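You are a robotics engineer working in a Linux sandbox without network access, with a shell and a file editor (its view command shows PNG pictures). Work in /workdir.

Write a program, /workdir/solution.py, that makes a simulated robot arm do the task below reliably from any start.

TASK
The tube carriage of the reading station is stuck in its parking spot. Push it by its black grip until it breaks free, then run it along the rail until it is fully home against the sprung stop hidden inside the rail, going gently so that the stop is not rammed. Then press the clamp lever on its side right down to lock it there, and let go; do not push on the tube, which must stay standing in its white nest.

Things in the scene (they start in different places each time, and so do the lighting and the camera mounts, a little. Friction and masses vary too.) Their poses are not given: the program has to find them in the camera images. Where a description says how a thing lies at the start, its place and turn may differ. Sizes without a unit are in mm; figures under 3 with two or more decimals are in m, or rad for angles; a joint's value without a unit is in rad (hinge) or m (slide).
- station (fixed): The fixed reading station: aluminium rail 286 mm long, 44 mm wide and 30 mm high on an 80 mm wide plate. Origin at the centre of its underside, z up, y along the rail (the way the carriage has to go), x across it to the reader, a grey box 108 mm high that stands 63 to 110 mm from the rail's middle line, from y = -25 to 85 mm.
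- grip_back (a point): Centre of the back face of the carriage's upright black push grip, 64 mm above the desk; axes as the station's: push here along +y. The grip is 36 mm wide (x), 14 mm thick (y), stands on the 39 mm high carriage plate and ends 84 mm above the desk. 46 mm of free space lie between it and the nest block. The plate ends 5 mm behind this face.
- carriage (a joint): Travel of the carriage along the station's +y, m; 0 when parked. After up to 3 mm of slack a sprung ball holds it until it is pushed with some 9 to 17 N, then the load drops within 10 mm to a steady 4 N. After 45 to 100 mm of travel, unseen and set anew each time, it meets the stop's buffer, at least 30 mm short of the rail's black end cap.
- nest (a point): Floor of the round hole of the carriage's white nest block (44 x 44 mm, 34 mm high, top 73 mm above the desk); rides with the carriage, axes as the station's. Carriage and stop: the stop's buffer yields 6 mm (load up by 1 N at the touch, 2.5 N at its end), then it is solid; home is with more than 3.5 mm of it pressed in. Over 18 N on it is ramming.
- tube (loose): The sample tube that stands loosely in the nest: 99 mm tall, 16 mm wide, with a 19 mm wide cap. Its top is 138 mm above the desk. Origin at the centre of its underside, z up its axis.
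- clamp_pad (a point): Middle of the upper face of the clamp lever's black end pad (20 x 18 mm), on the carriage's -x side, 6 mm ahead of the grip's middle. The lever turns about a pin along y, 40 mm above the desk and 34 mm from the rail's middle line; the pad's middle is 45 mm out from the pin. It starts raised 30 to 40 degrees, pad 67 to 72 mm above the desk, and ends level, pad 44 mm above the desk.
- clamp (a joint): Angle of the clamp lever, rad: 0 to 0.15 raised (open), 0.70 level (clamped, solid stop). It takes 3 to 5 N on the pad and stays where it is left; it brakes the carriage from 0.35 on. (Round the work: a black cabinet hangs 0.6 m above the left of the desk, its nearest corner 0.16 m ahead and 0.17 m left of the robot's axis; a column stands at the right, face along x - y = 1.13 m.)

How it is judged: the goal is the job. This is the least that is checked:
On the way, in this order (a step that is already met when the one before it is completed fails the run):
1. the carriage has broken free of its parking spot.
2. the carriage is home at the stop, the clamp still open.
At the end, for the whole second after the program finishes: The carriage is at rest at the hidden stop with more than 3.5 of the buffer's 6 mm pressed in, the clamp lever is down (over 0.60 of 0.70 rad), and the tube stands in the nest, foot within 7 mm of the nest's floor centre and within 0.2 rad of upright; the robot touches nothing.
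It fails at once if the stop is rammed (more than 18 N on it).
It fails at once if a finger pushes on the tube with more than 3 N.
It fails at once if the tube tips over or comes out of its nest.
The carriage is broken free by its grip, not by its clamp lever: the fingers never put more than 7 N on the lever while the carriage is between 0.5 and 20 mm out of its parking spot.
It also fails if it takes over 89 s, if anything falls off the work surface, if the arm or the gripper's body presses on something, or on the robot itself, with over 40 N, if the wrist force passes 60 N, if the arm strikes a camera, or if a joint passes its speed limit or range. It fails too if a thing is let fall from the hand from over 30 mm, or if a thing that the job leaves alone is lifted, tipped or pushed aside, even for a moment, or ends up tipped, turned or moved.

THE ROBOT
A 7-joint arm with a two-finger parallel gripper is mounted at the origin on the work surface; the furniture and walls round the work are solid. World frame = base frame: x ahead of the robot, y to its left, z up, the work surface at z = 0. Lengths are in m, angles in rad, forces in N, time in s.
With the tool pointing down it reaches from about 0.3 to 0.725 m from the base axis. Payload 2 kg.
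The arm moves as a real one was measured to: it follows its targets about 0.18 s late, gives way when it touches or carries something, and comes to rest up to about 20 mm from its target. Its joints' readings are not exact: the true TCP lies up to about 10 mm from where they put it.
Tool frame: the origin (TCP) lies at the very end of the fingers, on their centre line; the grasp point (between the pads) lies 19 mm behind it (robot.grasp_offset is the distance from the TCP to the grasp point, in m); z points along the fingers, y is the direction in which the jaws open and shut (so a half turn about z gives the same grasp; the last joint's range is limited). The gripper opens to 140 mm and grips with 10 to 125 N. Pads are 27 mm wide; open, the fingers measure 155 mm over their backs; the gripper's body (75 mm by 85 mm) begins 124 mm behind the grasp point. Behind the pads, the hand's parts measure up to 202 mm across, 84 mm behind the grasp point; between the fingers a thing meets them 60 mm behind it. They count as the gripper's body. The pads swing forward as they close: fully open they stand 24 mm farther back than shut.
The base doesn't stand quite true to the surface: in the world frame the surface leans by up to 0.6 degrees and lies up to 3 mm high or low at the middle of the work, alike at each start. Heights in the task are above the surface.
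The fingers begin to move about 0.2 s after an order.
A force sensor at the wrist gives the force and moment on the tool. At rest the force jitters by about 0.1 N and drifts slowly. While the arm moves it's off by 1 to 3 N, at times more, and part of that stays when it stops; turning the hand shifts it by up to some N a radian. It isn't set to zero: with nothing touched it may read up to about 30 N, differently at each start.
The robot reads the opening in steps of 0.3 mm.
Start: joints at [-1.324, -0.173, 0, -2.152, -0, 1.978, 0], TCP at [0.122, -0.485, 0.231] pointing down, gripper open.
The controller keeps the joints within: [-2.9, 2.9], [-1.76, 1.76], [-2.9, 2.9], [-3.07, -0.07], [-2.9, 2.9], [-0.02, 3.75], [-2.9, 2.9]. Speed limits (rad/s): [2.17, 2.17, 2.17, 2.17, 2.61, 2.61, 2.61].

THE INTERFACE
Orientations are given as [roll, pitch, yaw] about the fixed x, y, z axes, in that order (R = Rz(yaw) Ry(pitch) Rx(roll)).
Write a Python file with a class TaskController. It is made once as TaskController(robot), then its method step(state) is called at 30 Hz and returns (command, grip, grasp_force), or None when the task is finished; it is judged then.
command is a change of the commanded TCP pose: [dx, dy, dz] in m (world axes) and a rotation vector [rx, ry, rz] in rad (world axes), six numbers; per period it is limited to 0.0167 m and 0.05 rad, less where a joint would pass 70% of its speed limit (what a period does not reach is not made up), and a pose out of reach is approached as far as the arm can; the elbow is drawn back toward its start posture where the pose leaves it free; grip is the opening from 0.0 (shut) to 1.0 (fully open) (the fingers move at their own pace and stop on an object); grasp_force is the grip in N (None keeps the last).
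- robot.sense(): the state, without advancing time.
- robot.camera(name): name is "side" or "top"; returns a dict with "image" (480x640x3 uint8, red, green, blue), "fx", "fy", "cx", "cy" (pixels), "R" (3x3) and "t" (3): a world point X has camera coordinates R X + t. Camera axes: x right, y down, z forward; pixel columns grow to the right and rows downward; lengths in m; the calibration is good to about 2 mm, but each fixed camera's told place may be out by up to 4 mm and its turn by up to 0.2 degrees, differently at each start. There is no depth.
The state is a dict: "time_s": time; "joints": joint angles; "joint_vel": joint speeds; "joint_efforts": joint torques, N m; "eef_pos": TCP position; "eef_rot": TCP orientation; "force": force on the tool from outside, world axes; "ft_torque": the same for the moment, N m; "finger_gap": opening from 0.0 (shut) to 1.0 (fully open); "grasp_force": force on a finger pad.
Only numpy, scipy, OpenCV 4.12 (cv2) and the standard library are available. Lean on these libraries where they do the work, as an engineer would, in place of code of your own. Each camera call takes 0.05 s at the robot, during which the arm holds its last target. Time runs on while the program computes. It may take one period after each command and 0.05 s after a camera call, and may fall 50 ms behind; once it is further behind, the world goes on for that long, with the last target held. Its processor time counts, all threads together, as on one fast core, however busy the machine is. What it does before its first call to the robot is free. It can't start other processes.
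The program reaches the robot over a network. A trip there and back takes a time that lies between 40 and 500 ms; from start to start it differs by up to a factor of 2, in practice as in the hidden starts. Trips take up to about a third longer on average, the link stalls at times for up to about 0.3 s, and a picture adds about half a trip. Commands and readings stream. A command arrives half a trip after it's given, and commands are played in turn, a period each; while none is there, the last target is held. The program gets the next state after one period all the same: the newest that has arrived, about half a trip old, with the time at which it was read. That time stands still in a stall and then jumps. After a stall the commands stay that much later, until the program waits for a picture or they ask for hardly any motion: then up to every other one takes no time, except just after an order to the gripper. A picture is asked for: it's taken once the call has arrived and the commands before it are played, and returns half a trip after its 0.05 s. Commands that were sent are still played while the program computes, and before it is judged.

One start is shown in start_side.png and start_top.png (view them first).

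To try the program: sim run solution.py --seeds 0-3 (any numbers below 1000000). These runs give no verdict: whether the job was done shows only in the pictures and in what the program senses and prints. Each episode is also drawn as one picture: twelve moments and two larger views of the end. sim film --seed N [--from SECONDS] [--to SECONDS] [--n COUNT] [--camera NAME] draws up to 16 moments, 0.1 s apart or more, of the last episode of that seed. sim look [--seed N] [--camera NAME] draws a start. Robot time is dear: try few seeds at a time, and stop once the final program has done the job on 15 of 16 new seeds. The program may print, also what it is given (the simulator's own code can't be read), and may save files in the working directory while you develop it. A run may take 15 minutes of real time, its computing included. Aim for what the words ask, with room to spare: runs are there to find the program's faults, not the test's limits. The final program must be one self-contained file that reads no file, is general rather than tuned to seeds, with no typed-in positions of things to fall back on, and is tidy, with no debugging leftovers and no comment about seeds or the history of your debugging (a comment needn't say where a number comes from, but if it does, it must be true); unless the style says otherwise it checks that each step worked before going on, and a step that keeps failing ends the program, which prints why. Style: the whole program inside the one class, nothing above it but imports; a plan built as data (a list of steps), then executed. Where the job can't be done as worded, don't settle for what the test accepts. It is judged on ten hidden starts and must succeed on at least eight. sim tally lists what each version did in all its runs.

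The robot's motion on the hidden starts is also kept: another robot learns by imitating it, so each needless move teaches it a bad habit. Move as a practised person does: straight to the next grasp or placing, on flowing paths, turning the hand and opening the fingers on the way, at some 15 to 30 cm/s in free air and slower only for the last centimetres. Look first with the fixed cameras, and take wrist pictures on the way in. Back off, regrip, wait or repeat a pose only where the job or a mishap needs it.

View /workdir/start_side.png

View /workdir/start_top.png

```bash
cd /workdir; ls -la; sim --help; sim run --help; sim look --help; sim film --help; nproc; python3 -V
```

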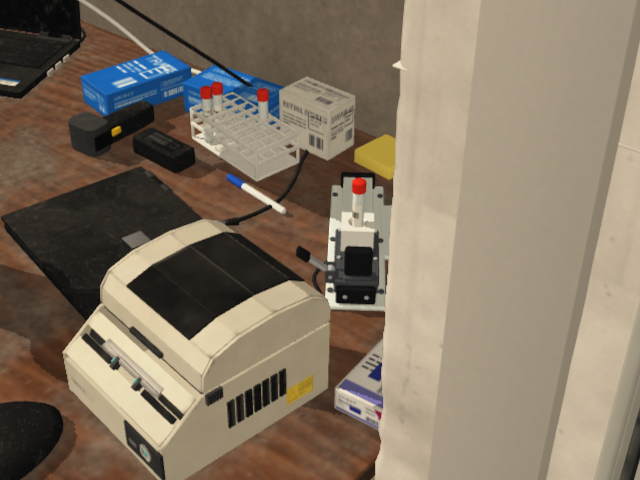

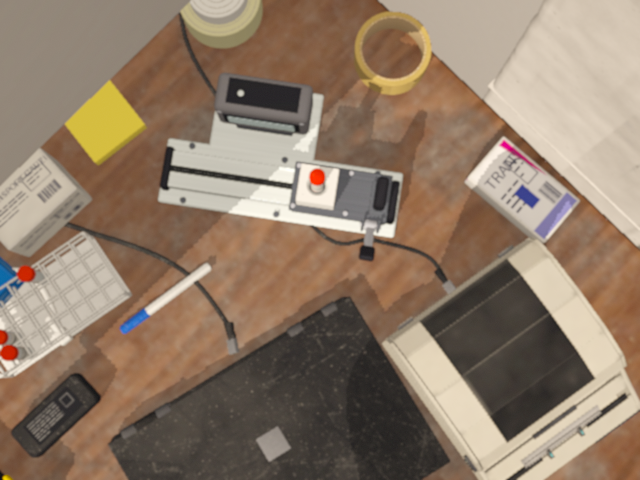

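```text
total 748
drwxr-xr-x  3 agent agent   4096 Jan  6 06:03 .
drwxr-xr-x 23 root  root    4096 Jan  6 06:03 ..
drwxr-xr-x  2 agent agent   4096 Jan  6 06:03 pics
-rw-r--r--  1 agent agent 356817 Jan  1  1970 start_side.png
-rw-r--r--  1 agent agent 392407 Jan  1  1970 start_top.png
usage: sim [-h] {run,look,film,tally} ...

positional arguments:
  {run,look,film,tally}

options:
  -h, --help            show this help message and exit
usage: sim run [-h] [--seeds SEEDS] [--film] program

positional arguments:
  program

options:
  -h, --help     show this help message and exit
  --seeds SEEDS
  --film
usage: sim look [-h] [--seed SEED] [--camera CAMERA]

options:
  -h, --help       show this help message and exit
  --seed SEED
  --camera CAMERA
usage: sim film [-h] [--seed SEED] [--from START] [--to STOP] [--n N]
                [--camera CAMERA]

options:
  -h, --help       show this help message and exit
  --seed SEED
  --from START
  --to STOP
  --n N
  --camera CAMERA
4
Python 3.13.15
```

```bash
cd /workdir; for s in 1 2 3; do sim look --seed $s; done; ls -la pics
cat > probe.py <<'E'
import numpy as np, pickle, time, os
class TaskController:
    def __init__(s, robot):
        s.r=robot
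        st=robot.sense()
        d={n:robot.camera(n) for n in ("top","side")}
        d['st']=st
        print(st, robot.grasp_offset, [a for a in dir(robot) if a[0]!='_'], robot.sense()['time_s'])
        for n in ("top","side"): print({k:v for k,v in d[n].items() if k!='image'})
        pickle.dump(d,open('data/s_%d.pkl'%time.time_ns(),'wb'))
    def step(s,st):
        return None
E
mkdir -p data; sim run probe.py --seeds 0-1; ls data
```

```text
picture: /workdir/pics/look_1.png
picture: /workdir/pics/look_2.png
picture: /workdir/pics/look_3.png
total 1108
drwxr-xr-x 2 agent agent   4096 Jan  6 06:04 .
drwxr-xr-x 3 agent agent   4096 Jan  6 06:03 ..
-rw-r--r-- 1 agent agent 380412 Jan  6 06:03 look_1.png
-rw-r--r-- 1 agent agent 370327 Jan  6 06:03 look_2.png
-rw-r--r-- 1 agent agent 370897 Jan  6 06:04 look_3.png
seed 0: ran (2.05 s)
  peaks (forces smoothed over 0.04 s; joint_speed as a share of its limit): {'wrist_N': 0.09, 'joint_speed': 0.0}
  printed:
    {'time_s': 0.0, 'joints': array([-1.32400774e+00, -1.73401401e-01,  1.54038292e-05, -2.15521529e+00,
           -9.72592836e-08,  1.97838560e+00,  1.53237337e-05]), 'joint_vel': array([-8.24015681e-04, -5.48154945e-05, -4.68902794e-04,  1.14711788e-04,
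            4.59784650e-04,  1.55272978e-03,  2.87158785e-04]), 'joint_efforts': array([ -0.09633499, -25.90106594,  -0.24053422,  24.32405363,
             0.65246085,   2.66131301,   0.05596308]), 'eef_pos': array([ 0.12179091, -0.48341351,  0.22953425]), 'eef_rot': array([ 3.14158985,  0.00342829, -1.32400786]), 'force': array([ 2.49916733,  4.59640447, -7.68577285]), 'ft_torque': array([ 0.14866217, -0.00920256,  0.04032355]), 'grasp_force': 0.0, 'finger_gap': 1.0004642857142856} 0.0188 ['Unreachable', 'camera', 'grasp_offset', 'sense'] 0.65
    {'fx': 1154.003099736727, 'fy': 1154.003099736727, 'cx': 314.8507535984081, 'cy': 222.26338239362053, 'R': array([[ 0.00407792, -0.99998689,  0.00309835],
           [-0.99434622, -0.00438364, -0.10609611],
           [ 0.1061083 , -0.00264818, -0.99435105]]), 't': array([-0.09059673,  0.62214674,  1.32049469])}
    {'fx': 996.6366152036263, 'fy': 996.6366152036263, 'cx': 328.7655544516222, 'cy': 238.03241462957004, 'R': array([[ 0.98906641, -0.14675672, -0.01449507],
           [-0.09547326, -0.56231307, -0.82139447],
           [ 0.11239438,  0.81379757, -0.57017631]]), 't': array([-0.61003926,  0.05462337,  1.37482814])}
seed 1: ran (1.94 s)
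  peaks (forces smoothed over 0.04 s; joint_speed as a share of its limit): {'wrist_N': 0.09, 'joint_speed': 0.0}
  printed:
    {'time_s': 0.0, 'joints': array([-1.32399789e+00, -1.73392376e-01,  1.67042571e-06, -2.15522509e+00,
            2.68457687e-06,  1.97841164e+00, -4.14083804e-06]), 'joint_vel': array([-0.0007154 ,  0.00022103,  0.00094818,  0.00075727,  0.00055302,
            0.00098894,  0.00049995]), 'joint_efforts': array([ -0.09367598, -25.88128034,  -0.23102256,  24.34760619,
             0.67008562,   2.66891207,   0.05565329]), 'eef_pos': array([ 0.12179112, -0.48341759,  0.22952739]), 'eef_rot': array([-3.14159047,  0.00342107, -1.32399317]), 'force': array([ 0.62729316, -4.52947121, -1.98586245]), 'ft_torque': array([ 0.01258117, -0.01523508,  0.01584928]), 'grasp_force': 0.0, 'finger_gap': 1.0004642857142856} 0.0188 ['Unreachable', 'camera', 'grasp_offset', 'sense'] 0.5583
    {'fx': 1154.003099736727, 'fy': 1154.003099736727, 'cx': 314.8507535984081, 'cy': 222.26338239362053, 'R': array([[-0.01936175, -0.99978474,  0.00745587],
           [-0.99649233,  0.01868968, -0.08157038],
           [ 0.08141348, -0.00900906, -0.9966397 ]]), 't': array([-0.09674643,  0.59352359,  1.3317883 ])}
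    {'fx': 996.6366152036263, 'fy': 996.6366152036263, 'cx': 328.7655544516222, 'cy': 238.03241462957004, 'R': array([[ 0.99196253, -0.12643568, -0.00493531],
           [-0.07926278, -0.59051396, -0.80312557],
           [ 0.09862935,  0.79706166, -0.59578936]]), 't': array([-0.61179405,  0.02202723,  1.39019725])}
2 run
s_1799215451500571537.pkl
s_1799215457413898146.pkl
```

```bash
cd /workdir; for s in 4 5 6 7 8 9; do sim look --seed $s --camera top; done; ls pics; python3 -c "
import cv2,glob
for f in glob.glob('pics/*'): print(f,cv2.imread(f).shape)"; sim tally
```

View /workdir/pics/look_1.png

```text
picture: /workdir/pics/look_4.png
picture: /workdir/pics/look_5.png
picture: /workdir/pics/look_6.png
picture: /workdir/pics/look_7.png
picture: /workdir/pics/look_8.png
picture: /workdir/pics/look_9.png
look_1.png
look_2.png
look_3.png
look_4.png
look_5.png
look_6.png
look_7.png
look_8.png
look_9.png
pics/look_5.png (480, 640, 3)
pics/look_8.png (480, 640, 3)
pics/look_9.png (480, 640, 3)
pics/look_4.png (480, 640, 3)
pics/look_3.png (480, 640, 3)
pics/look_6.png (480, 640, 3)
pics/look_7.png (480, 640, 3)
pics/look_1.png (480, 640, 3)
pics/look_2.png (480, 640, 3)
version 1, probe.py: 2 runs, on seeds 0-1; peak wrist force 0 N, highest fall 0 mm, largest shift of a thing to be left alone 0 mm
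The program as it stands hasn't run.
```

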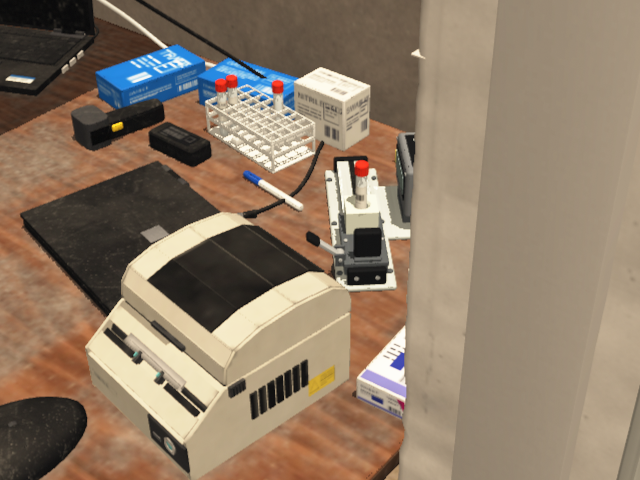

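```bash
cd /workdir; sed -i '/print/d' probe.py; sim run probe.py --seeds 2-11 | grep -c ran; python3 -c "
import cv2,glob,pickle,numpy as np
D=[pickle.load(open(f,'rb')) for f in sorted(glob.glob('data/s_*'))]
for n in ('top','side'):
  I=[d[n]['image'][:,:,::-1] for d in D]
  cv2.imwrite('pics/m_%s.png'%n,cv2.resize(np.vstack([np.hstack(I[i*4:i*4+4]) for i in range(3)]),None,fx=.75,fy=.75,interpolation=cv2.INTER_AREA))
for d in D: print([np.round(-d[n]['R'].T@d[n]['t'],3) for n in ('top','side')])
"
```

View /workdir/pics/m_top.png

View /workdir/pics/m_side.png

```text
10
[array([ 0.481, -0.096,  1.376]), array([ 0.472, -1.172,  0.843])]
[array([ 0.479, -0.084,  1.379]), array([ 0.454, -1.178,  0.82 ])]
[array([ 0.481, -0.103,  1.398]), array([ 0.454, -1.182,  0.834])]
[array([ 0.483, -0.097,  1.374]), array([ 0.461, -1.17 ,  0.843])]
[array([ 0.457, -0.097,  1.403]), array([ 0.484, -1.182,  0.828])]
[array([ 0.466, -0.102,  1.403]), array([ 0.476, -1.179,  0.838])]
[array([ 0.456, -0.089,  1.393]), array([ 0.483, -1.168,  0.836])]
[array([ 0.465, -0.116,  1.403]), array([ 0.458, -1.185,  0.843])]
[array([ 0.483, -0.086,  1.373]), array([ 0.456, -1.198,  0.813])]
[array([ 0.453, -0.103,  1.399]), array([ 0.473, -1.198,  0.828])]
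[array([ 0.459, -0.098,  1.373]), array([ 0.459, -1.18 ,  0.823])]
[array([ 0.469, -0.099,  1.406]), array([ 0.469, -1.159,  0.818])]
```

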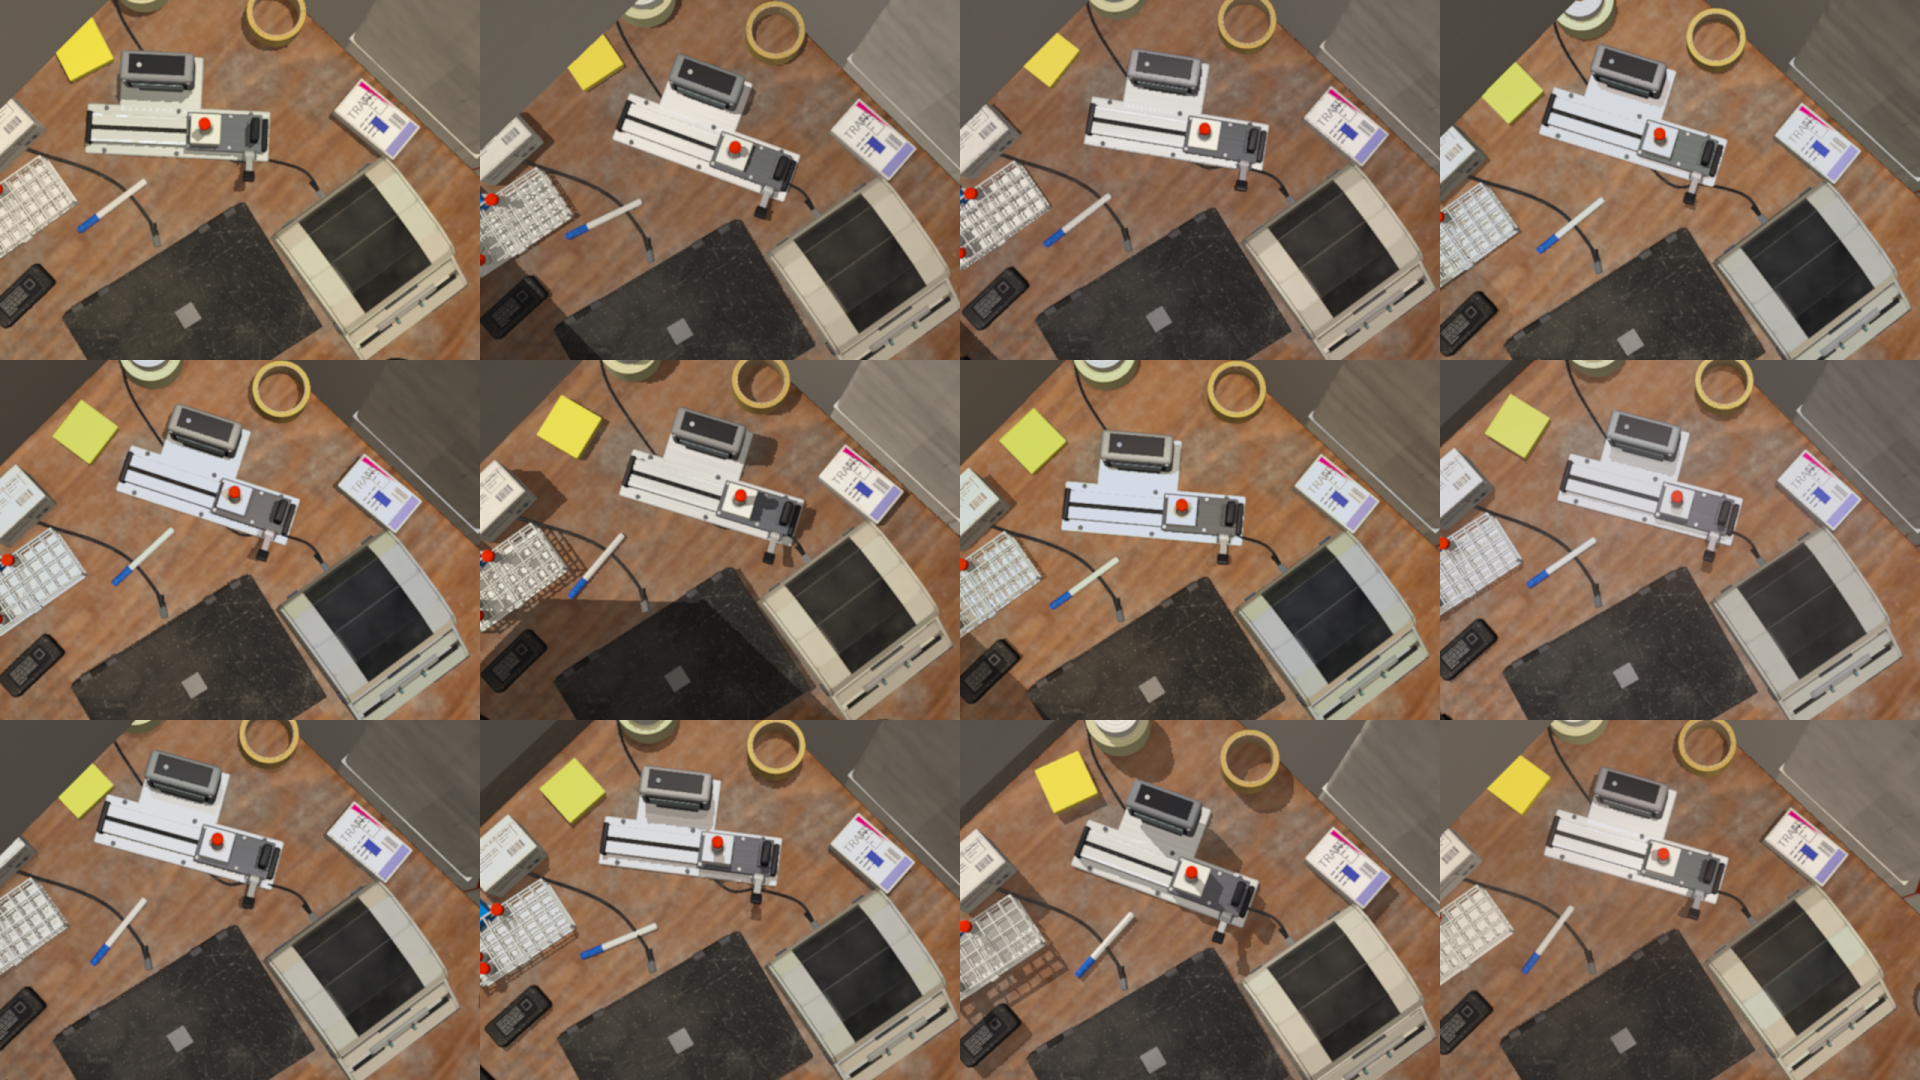

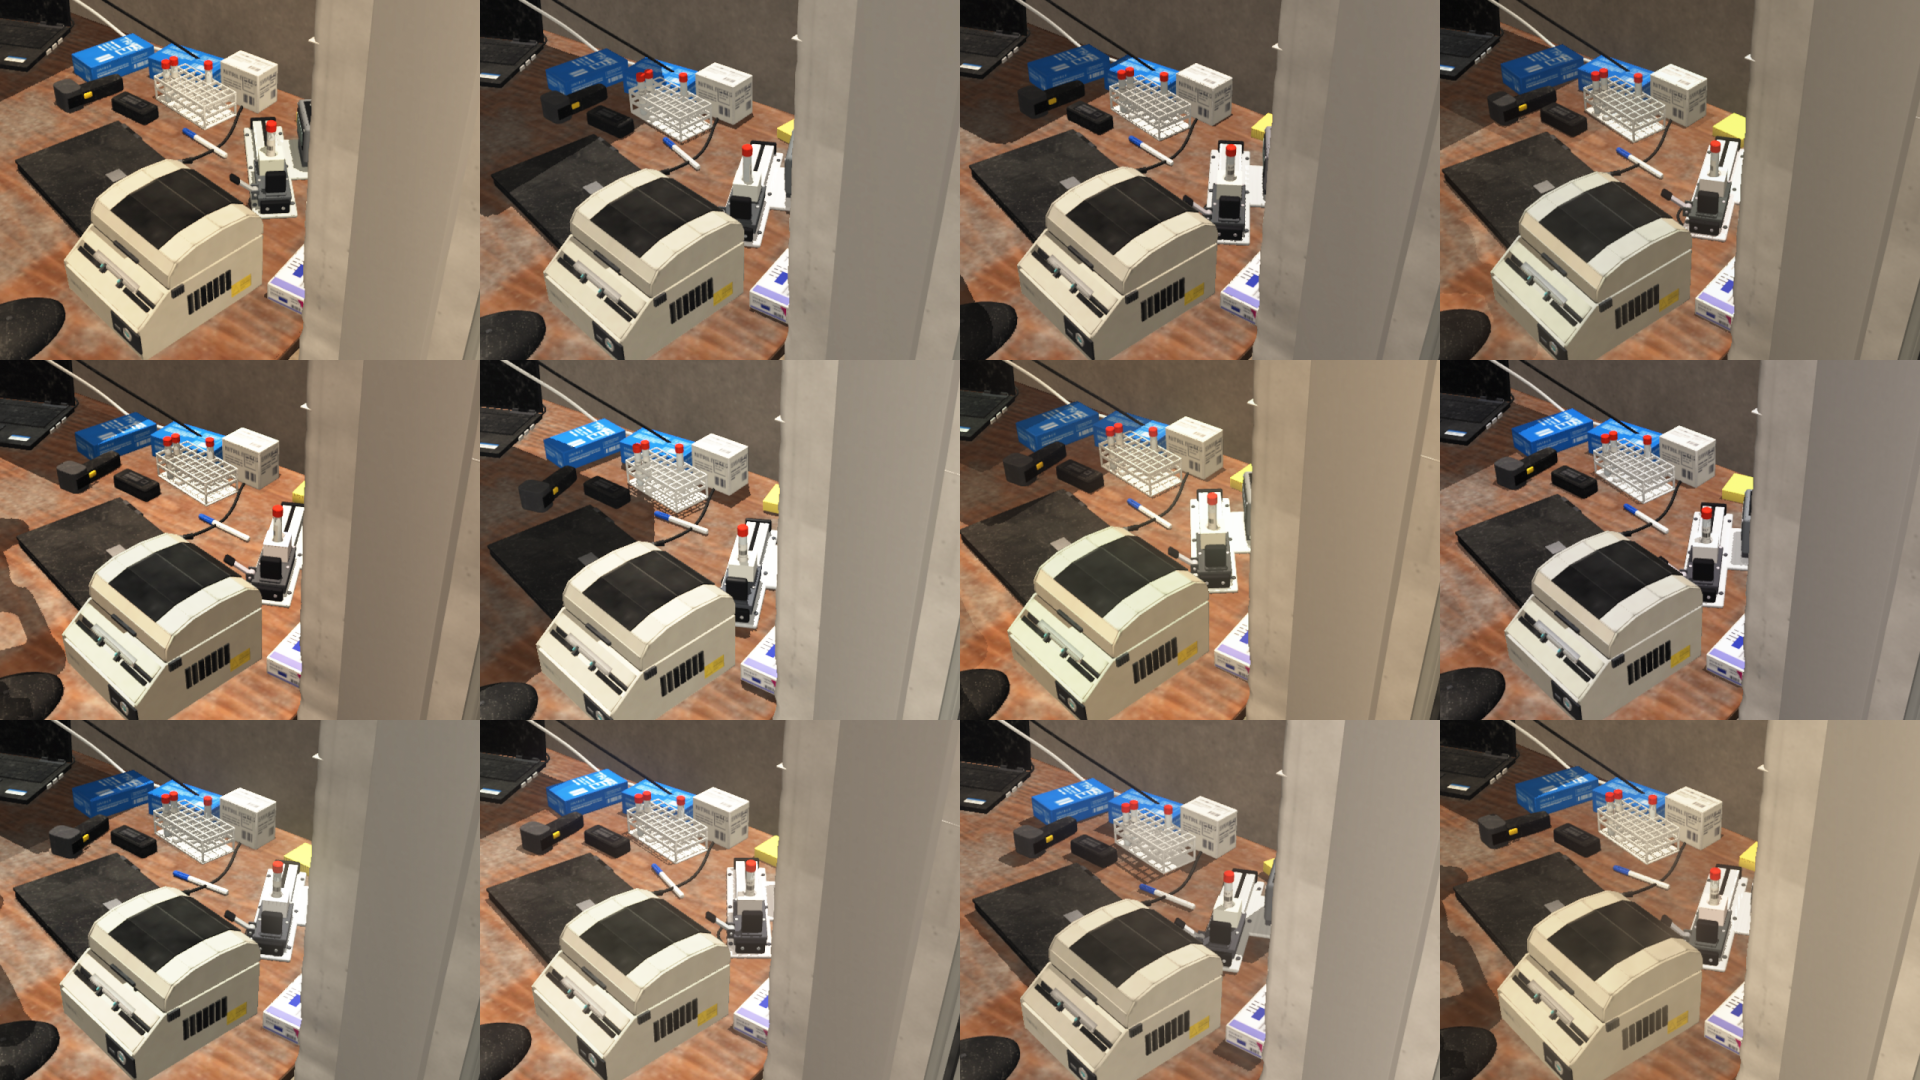

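```bash
cd /workdir; cat > u.py <<'E'
import cv2,glob,pickle,numpy as np
D=[pickle.load(open(f,'rb')) for f in sorted(glob.glob('data/s_*'))]
def K(c): return np.array([[c['fx'],0,c['cx']],[0,c['fy'],c['cy']],[0,0,1]])
def proj(c,X):
    p=(np.asarray(X)@c['R'].T+c['t'])@K(c).T; return p[...,:2]/p[...,2:]
def back(c,uv,z):
    o=-c['R'].T@c['t']; d=c['R'].T@np.linalg.solve(K(c),[uv[0],uv[1],1]); return o+d*(z-o[2])/d[2]
E
python3 -c "
from u import *
a=D[0]['top']['image'][50:260,100:380,::-1]; cv2.imwrite('pics/a.png',cv2.resize(a,None,fx=5,fy=5,interpolation=cv2.INTER_CUBIC))
a=np.hstack([D[i]['side']['image'][140:320,290:420,::-1] for i in (0,3,9)]); cv2.imwrite('pics/b.png',cv2.resize(a,None,fx=5,fy=5,interpolation=cv2.INTER_CUBIC))
c=D[0]['top']
for uv,z in [((273,168),.138),((340,172),.084),((331,234),.07),((400,290),.15),((470,215),.15),((500,290),.2),((470,50),0)]: print(back(c,uv,z))
"
```

View /workdir/pics/a.png

View /workdir/pics/b.png

```text
[ 0.64198279 -0.06293454  0.138     ]
[ 0.64306206 -0.13696753  0.084     ]
[ 0.57415619 -0.12569913  0.07      ]
[ 0.50748076 -0.19591129  0.15      ]
[ 0.58600349 -0.27272987  0.15      ]
[ 0.50444996 -0.29379224  0.2       ]
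[ 0.79963716 -0.30046137  0.        ]
```

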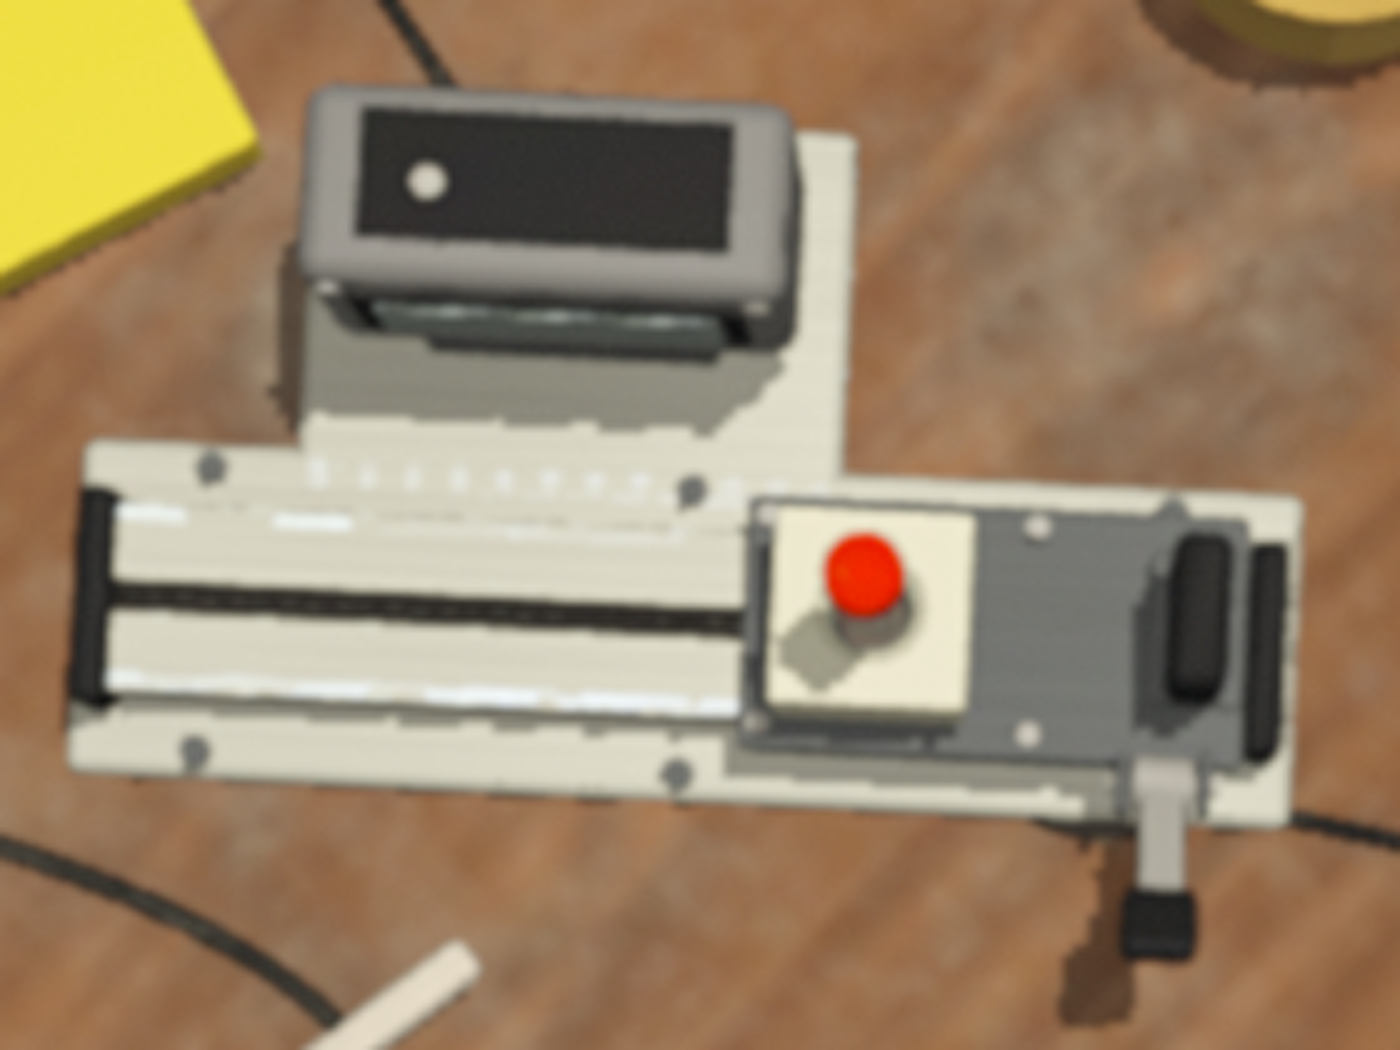

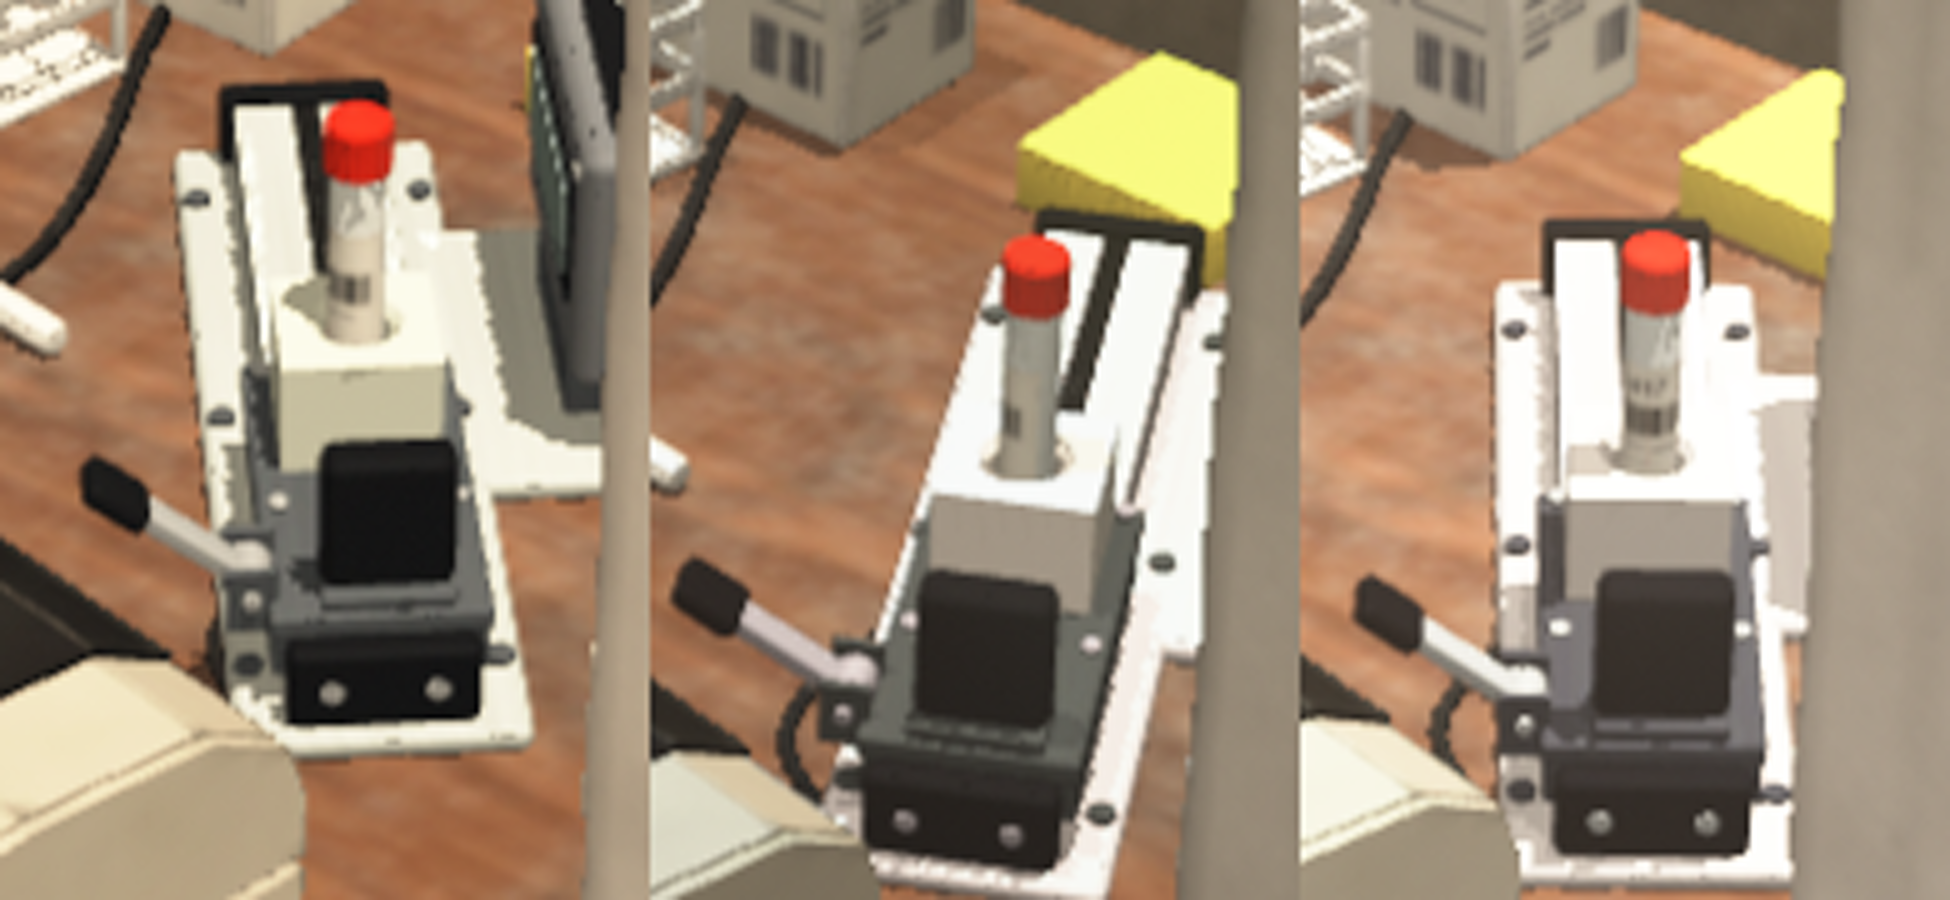

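```bash
cd /workdir; cat > rect.py <<'E'
from u import *
from scipy import ndimage as ni
def rect(c,pose,z,xs,ys):
    X,Y=np.meshgrid(xs,ys,indexing='ij'); a=pose[2]
    P=np.stack([pose[0]+np.cos(a)*X-np.sin(a)*Y,pose[1]+np.sin(a)*X+np.cos(a)*Y,0*X+z],-1)
    uv=proj(c,P).astype(np.float32)
    return cv2.remap(c['image'],uv[...,0],uv[...,1],cv2.INTER_CUBIC)
if __name__=='__main__':
    c=D[0]['top']
    A=back(c,(100+120/5-.4,50+595/5-.4),.03);B=back(c,(100+735/5-.4,50+622/5-.4),.03)
    d=(A-B)/np.linalg.norm(A-B); yaw=np.arctan2(d[1],d[0])-np.pi/2
    e=back(c,(100+92/5-.4,50+594/5-.4),.033);f=back(c,(100+1264/5-.4,50+645/5-.4),.033)
    o=(e+f)/2; o=B+d*((o-B)@d); pose=(o[0],o[1],yaw); print(pose,np.linalg.norm(e-f))
    ex=np.array([np.cos(yaw),np.sin(yaw),0])
    def L(n,u,v,z):
        p=back(c,(100+u/5-.4,50+v/5-.4),z)-o; print(n,np.round([p@ex*1e3,p@d*1e3],1))
    for n,u,v,z in [('cap',864,572,.138),('nest',776,508,.073),('nest',976,516,.073),('nest',968,712,.073),('nest',768,704,.073),
      ('grip',1202,534,.084),('gripb',1228,612,.084),('gripf',1170,612,.084),('pad',1160,925,.07),('plate',86,438,.005),('plate',68,768,.005),('plate',1302,496,.005),('plate',1290,828,.005),
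      ('slot',400,594,.03),('slot',400,620,.03),('endcap',110,560,.033),('endcap',78,560,.033),('endcap',98,488,.033),('endcap',90,700,.033),('rear',1250,640,.033),('rear',1280,640,.033),
      ('car',752,497,.039),('car',1248,520,.039),('car',742,735,.039),('rd',360,107,.108),('rd',733,124,.108),('rd',727,253,.108),('rd',356,235,.108)]: L(n,u,v,z)
    def tri(i,a,b):
        Ps=[K(D[i][n])@np.c_[D[i][n]['R'],D[i][n]['t']] for n in('top','side')]
        X=cv2.triangulatePoints(*Ps,np.array(a,float),np.array(b,float)); X=(X[:3]/X[3]).ravel(); print(X.round(3),proj(D[i]['top'],X),a)
    cv2.imwrite('pics/a.png',cv2.resize(np.hstack([D[1]['top']['image'][200:480,340:640,::-1],D[1]['side']['image'][200:480,70:370,::-1]]),None,fx=3,fy=3,interpolation=cv2.INTER_CUBIC))
E
python3 rect.py
```

View /workdir/pics/a.png

```text
(np.float64(0.6503062243660243), np.float64(-0.015851789827836194), np.float64(-0.06262077559131107)) 0.2747935350992159
cap [ -1.  -46.7]
nest [ 21.3 -23.7]
nest [ 21.5 -69.2]
nest [-23.5 -69.4]
nest [-23.6 -24. ]
grip [  18.1 -120.6]
gripb [   0.6 -127.2]
gripf [   0.  -114.1]
pad [ -69.8 -115.1]
plate [ 40.5 145.7]
plate [-39.  145.5]
plate [  39.4 -146. ]
plate [ -40.6 -146.4]
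slot [ 3.1 65.7]
slot [-3.  65.4]
endcap [  7.8 133.6]
endcap [  7.4 141.1]
endcap [ 24.6 137.4]
endcap [-25.4 136.4]
rear [   0.7 -134.1]
rear [   1.  -141.1]
car [ 28.5 -16.2]
car [  28.2 -132.3]
car [-27.5 -16.6]
rd [102.2  71.4]
rd [102.1 -11.8]
rd [ 73.  -11.9]
rd [73.3 70.7]
```

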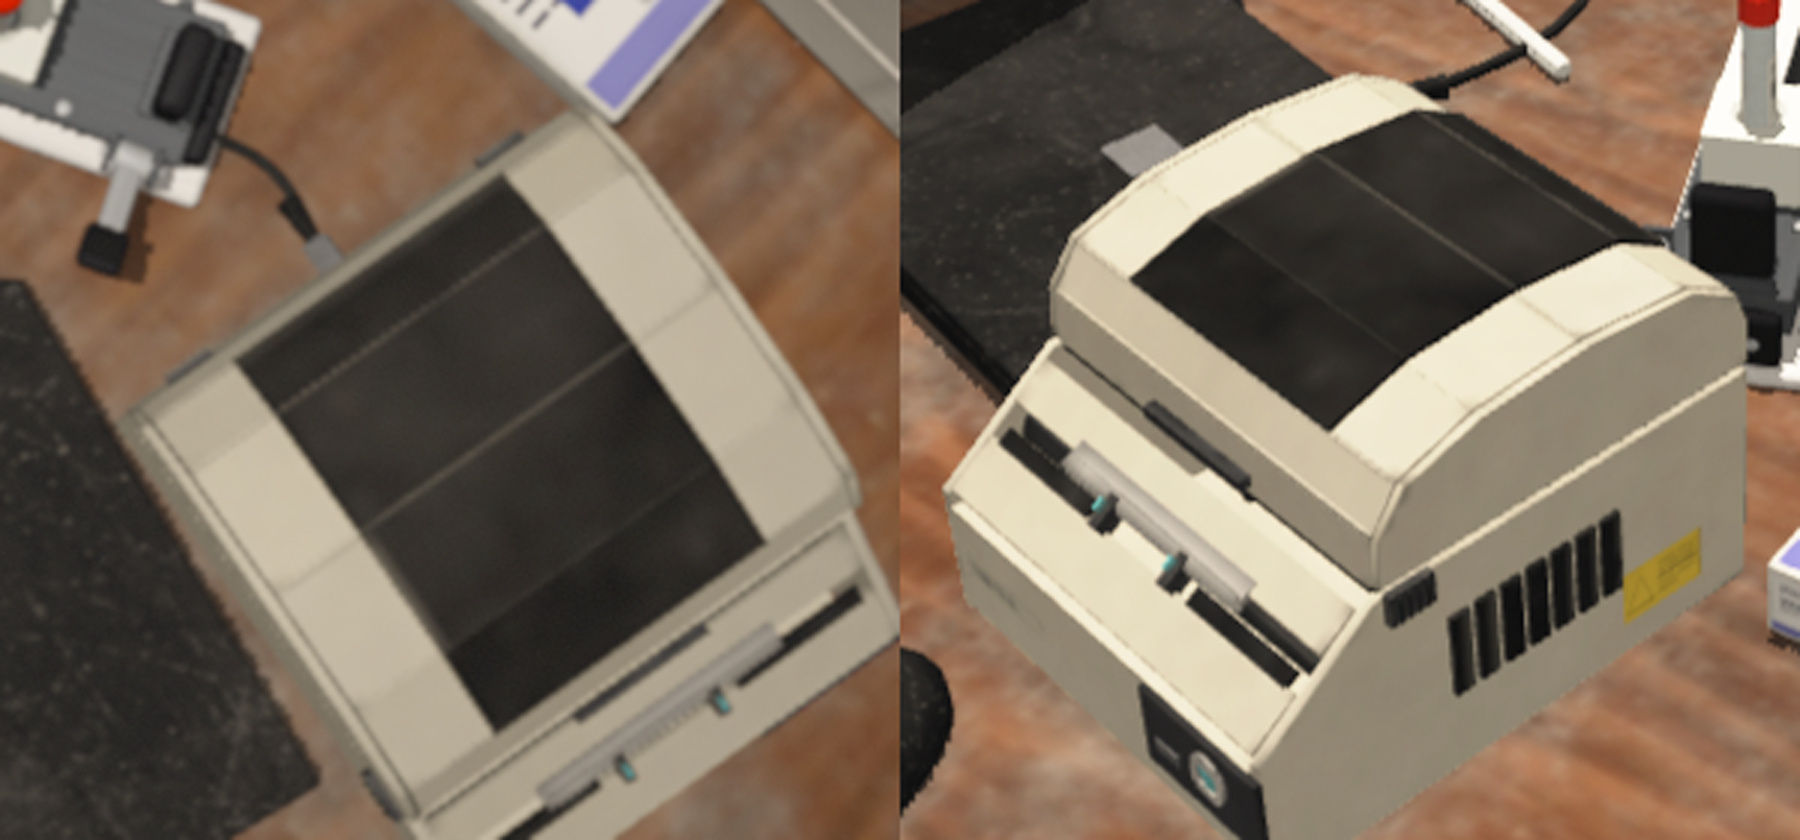

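```bash
cd /workdir; cat > vis.py <<'E'
import cv2, numpy as np
from scipy import ndimage, optimize
class V:
    NEST_Y=-0.0465; GRIP_Y=-0.1285; TUBE_TOP=0.138
    # (x0,y0,x1,y1,z) mm ; brighter side lies to the left of the edge's direction
    EDGES=[(3,128,3,-8,30),(-3,-8,-3,128,30),
           (-20,133.5,20,133.5,32),
           ]
    @staticmethod
    def project(cam,pts):
        p=pts@cam['R'].T+cam['t']
        return p[...,:2]/p[...,2:]*[cam['fx'],cam['fy']]+[cam['cx'],cam['cy']]
    @staticmethod
    def on_plane(cam,uv,z):
        eye=-cam['R'].T@cam['t']
        ray=cam['R'].T@[(uv[0]-cam['cx'])/cam['fx'],(uv[1]-cam['cy'])/cam['fy'],1]
        return eye+ray*(z-eye[2])/ray[2]
    @staticmethod
    def place(pose,pts):
        c,s=np.cos(pose[2]),np.sin(pose[2])
        return pts@np.array([[c,s,0],[-s,c,0],[0,0,1]])+[pose[0],pose[1],0]
    @staticmethod
    def red_caps(cam):
        rgb=cam['image'].astype(np.float32)
        mask=(rgb[...,0]>2.4*rgb[...,1:].max(axis=2))&(rgb[...,0]>70)
        _,_,stats,centres=cv2.connectedComponentsWithStats(mask.astype(np.uint8))
        return [c for c,s in zip(centres[1:],stats[1:]) if 80<s[cv2.CC_STAT_AREA]<600]
    # from, to, height, direction towards the brighter side (mm)
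    EDGES=[((3,-8),(3,128),30,(1,0)),((-3,-8),(-3,128),30,(-1,0)),
      ((7,133.5),(19,133.5),32,(0,-1)),((-19,133.5),(-7,133.5),32,(0,-1)),
      ((-18,-68.5),(18,-68.5),73,(0,1)),((-18,-24.5),(18,-24.5),73,(0,-1)),
      ((-40,-90),(-40,140),5,(1,0)),((40,-140),(40,-50),5,(-1,0)),((40,100),(40,140),5,(-1,0)),
      ((-35,-146),(35,-146),5,(0,1))]
    def locate(s,cam):
        grey=np.log(cam['image'].min(axis=2)+20.)
        dark,bright=[],[]
        for a,b,z,n in s.EDGES:
            line=np.linspace((*a,z),(*b,z),int(np.hypot(*np.subtract(a,b))/4)+1)
            dark.append(line-[*n,0]); bright.append(line+[*n,0])
        dark,bright=np.vstack(dark)/1e3,np.vstack(bright)/1e3
        def contrast(pose,img):
            d,b=(ndimage.map_coordinates(img,s.project(cam,s.place(pose,p)).T[::-1],order=1) for p in(dark,bright))
            return np.mean(np.tanh(3*(b-d)))
        soft=cv2.GaussianBlur(grey,(0,0),1.5)
        g=[]
        for uv in s.red_caps(cam):
            cap=s.on_plane(cam,uv,s.TUBE_TOP-.003)
            for yaw in np.radians(np.arange(-180,180,1.5)):
                g.append((cap[0]+s.NEST_Y*np.sin(yaw),cap[1]-s.NEST_Y*np.cos(yaw),yaw))
        g.sort(key=lambda p:-contrast(p,soft))
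        fits=[]
        for p in g[:4]:
            p=np.array(p)
            for img in (soft,grey):
                r=optimize.minimize(lambda q:-contrast(q,img),p,method='Nelder-Mead',options=dict(initial_simplex=p+np.vstack([np.zeros(3),np.diag([.002,.002,.015])]),xatol=1e-4,fatol=1e-3)); p=r.x
            fits.append((-r.fun,p))
        return sorted(fits,key=lambda f:-f[0]),contrast(g[0],soft),contrast(g[12],soft)
if __name__=='__main__':
    from rect import *; import time
    for a,b in [((635,347),(1520,288)),((505,175),(1665,243)),((238,362),(1450,110)),((763,540),(1335,428))]:
        a=(340+a[0]/3,200+a[1]/3);b=(70+(b[0]-900)/3,200+b[1]/3)
        Ps=[K(D[1][n])@np.c_[D[1][n]['R'],D[1][n]['t']] for n in('top','side')]
        X=cv2.triangulatePoints(*Ps,np.array(a,float),np.array(b,float)); print((X[:3]/X[3]).ravel().round(3))
    v=V(); out=[]
    for d in D:
        t=time.time(); f,c0,c1=v.locate(d['top']); t=time.time()-t
        p=f[0][1]
        capw=min((v.on_plane(d['top'],uv,.135) for uv in v.red_caps(d['top'])),key=lambda q:np.hypot(*(q[:2]-p[:2])))
        caps=min((v.on_plane(d['side'],uv,.130) for uv in v.red_caps(d['side'])),key=lambda q:np.hypot(*(q[:2]-p[:2])))
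        print(np.round([x[0] for x in f],2),p.round(4),round(c0,2),round(c1,2),round(t,2),((capw-v.place(p,np.array([0,v.NEST_Y,0])))[:2]*1e3).round(1),((caps-capw)[:2]*1e3).round(1), v.place(p,np.array([0,v.GRIP_Y,0])).round(3))
        im=rect(d['top'],p,.075,np.arange(.06,-.1,-.0005),np.arange(.16,-.16,-.0005))[...,::-1].copy()
        for x0,y0,x1,y1 in[(-18,-128.5,18,-114.5),(-22,-68.5,22,-24.5),(-77,-124.5,-61,-106.5)]:
            cv2.rectangle(im,(int(320-2*y0),int(120-2*x0)),(int(320-2*y1),int(120-2*x1)),(0,255,0),1)
        out.append(im)
    cv2.imwrite('pics/a.png',np.vstack([np.hstack(out[i*3:i*3+3]) for i in range(4)]))
E
python3 vis.py
```

View /workdir/pics/a.png

```text
[ 0.512 -0.337  0.162]
[ 0.572 -0.295  0.144]
[ 0.503 -0.199  0.147]
[ 0.443 -0.384  0.147]
[0.88 0.88 0.88 0.28] [ 0.6502 -0.016  -0.0653] 0.66 0.11 0.24 [-1.3  0. ] [ 6.1 -7. ] [ 0.642 -0.144  0.   ]
[0.88 0.88 0.88 0.3 ] [ 0.6571 -0.0718 -0.3462] 0.63 0.12 0.28 [-1.3  0.8] [-3.1  1. ] [ 0.613 -0.193  0.   ]
[0.87 0.87 0.87 0.29] [ 0.6591 -0.0678 -0.1723] 0.66 0.12 0.39 [-1.4  1.2] [ 2.5 -1.6] [ 0.637 -0.194  0.   ]
[0.89 0.89 0.89 0.28] [ 0.6823 -0.0434 -0.3283] 0.68 0.11 0.27 [-1.3  0.4] [ 3.7 -1.5] [ 0.641 -0.165  0.   ]
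[0.9 0.9 0.9 0.3] [ 0.6701 -0.0579 -0.3315] 0.68 0.11 0.31 [-1.6  0.6] [0.5 5. ] [ 0.628 -0.179  0.   ]
[0.88 0.88 0.88 0.29] [ 0.657  -0.0946 -0.3229] 0.64 0.11 0.31 [-1.3  1. ] [-1.4  5.8] [ 0.616 -0.216  0.   ]
[0.89 0.89 0.89 0.29] [ 0.6434 -0.0426 -0.1141] 0.64 0.12 0.29 [-1.5  0.7] [ 3.5 -2.1] [ 0.629 -0.17   0.   ]
[0.84 0.84 0.84 0.3 ] [ 0.6487 -0.0658 -0.2343] 0.53 0.1 0.39 [-1.3  0.9] [4.  5.5] [ 0.619 -0.191  0.   ]
[0.9 0.9 0.9 0.9] [ 0.6746 -0.051  -0.2792] 0.63 0.12 0.28 [-1.9  0.9] [-1.1 11.4] [ 0.639 -0.174  0.   ]
[0.88 0.88 0.88 0.29] [ 0.6751 -0.0417 -0.1171] 0.62 0.1 0.35 [-1.8  0.7] [-8.1  3.6] [ 0.66  -0.169  0.   ]
[0.89 0.89 0.89 0.89] [ 0.6515 -0.0479 -0.3406] 0.67 0.11 0.32 [-0.9  0.6] [7.1 7.6] [ 0.609 -0.169  0.   ]
[0.85 0.85 0.85 0.29] [ 0.6605 -0.0584 -0.3056] 0.64 0.12 0.43 [-1.   0.3] [-0.5  7.4] [ 0.622 -0.181  0.   ]
```

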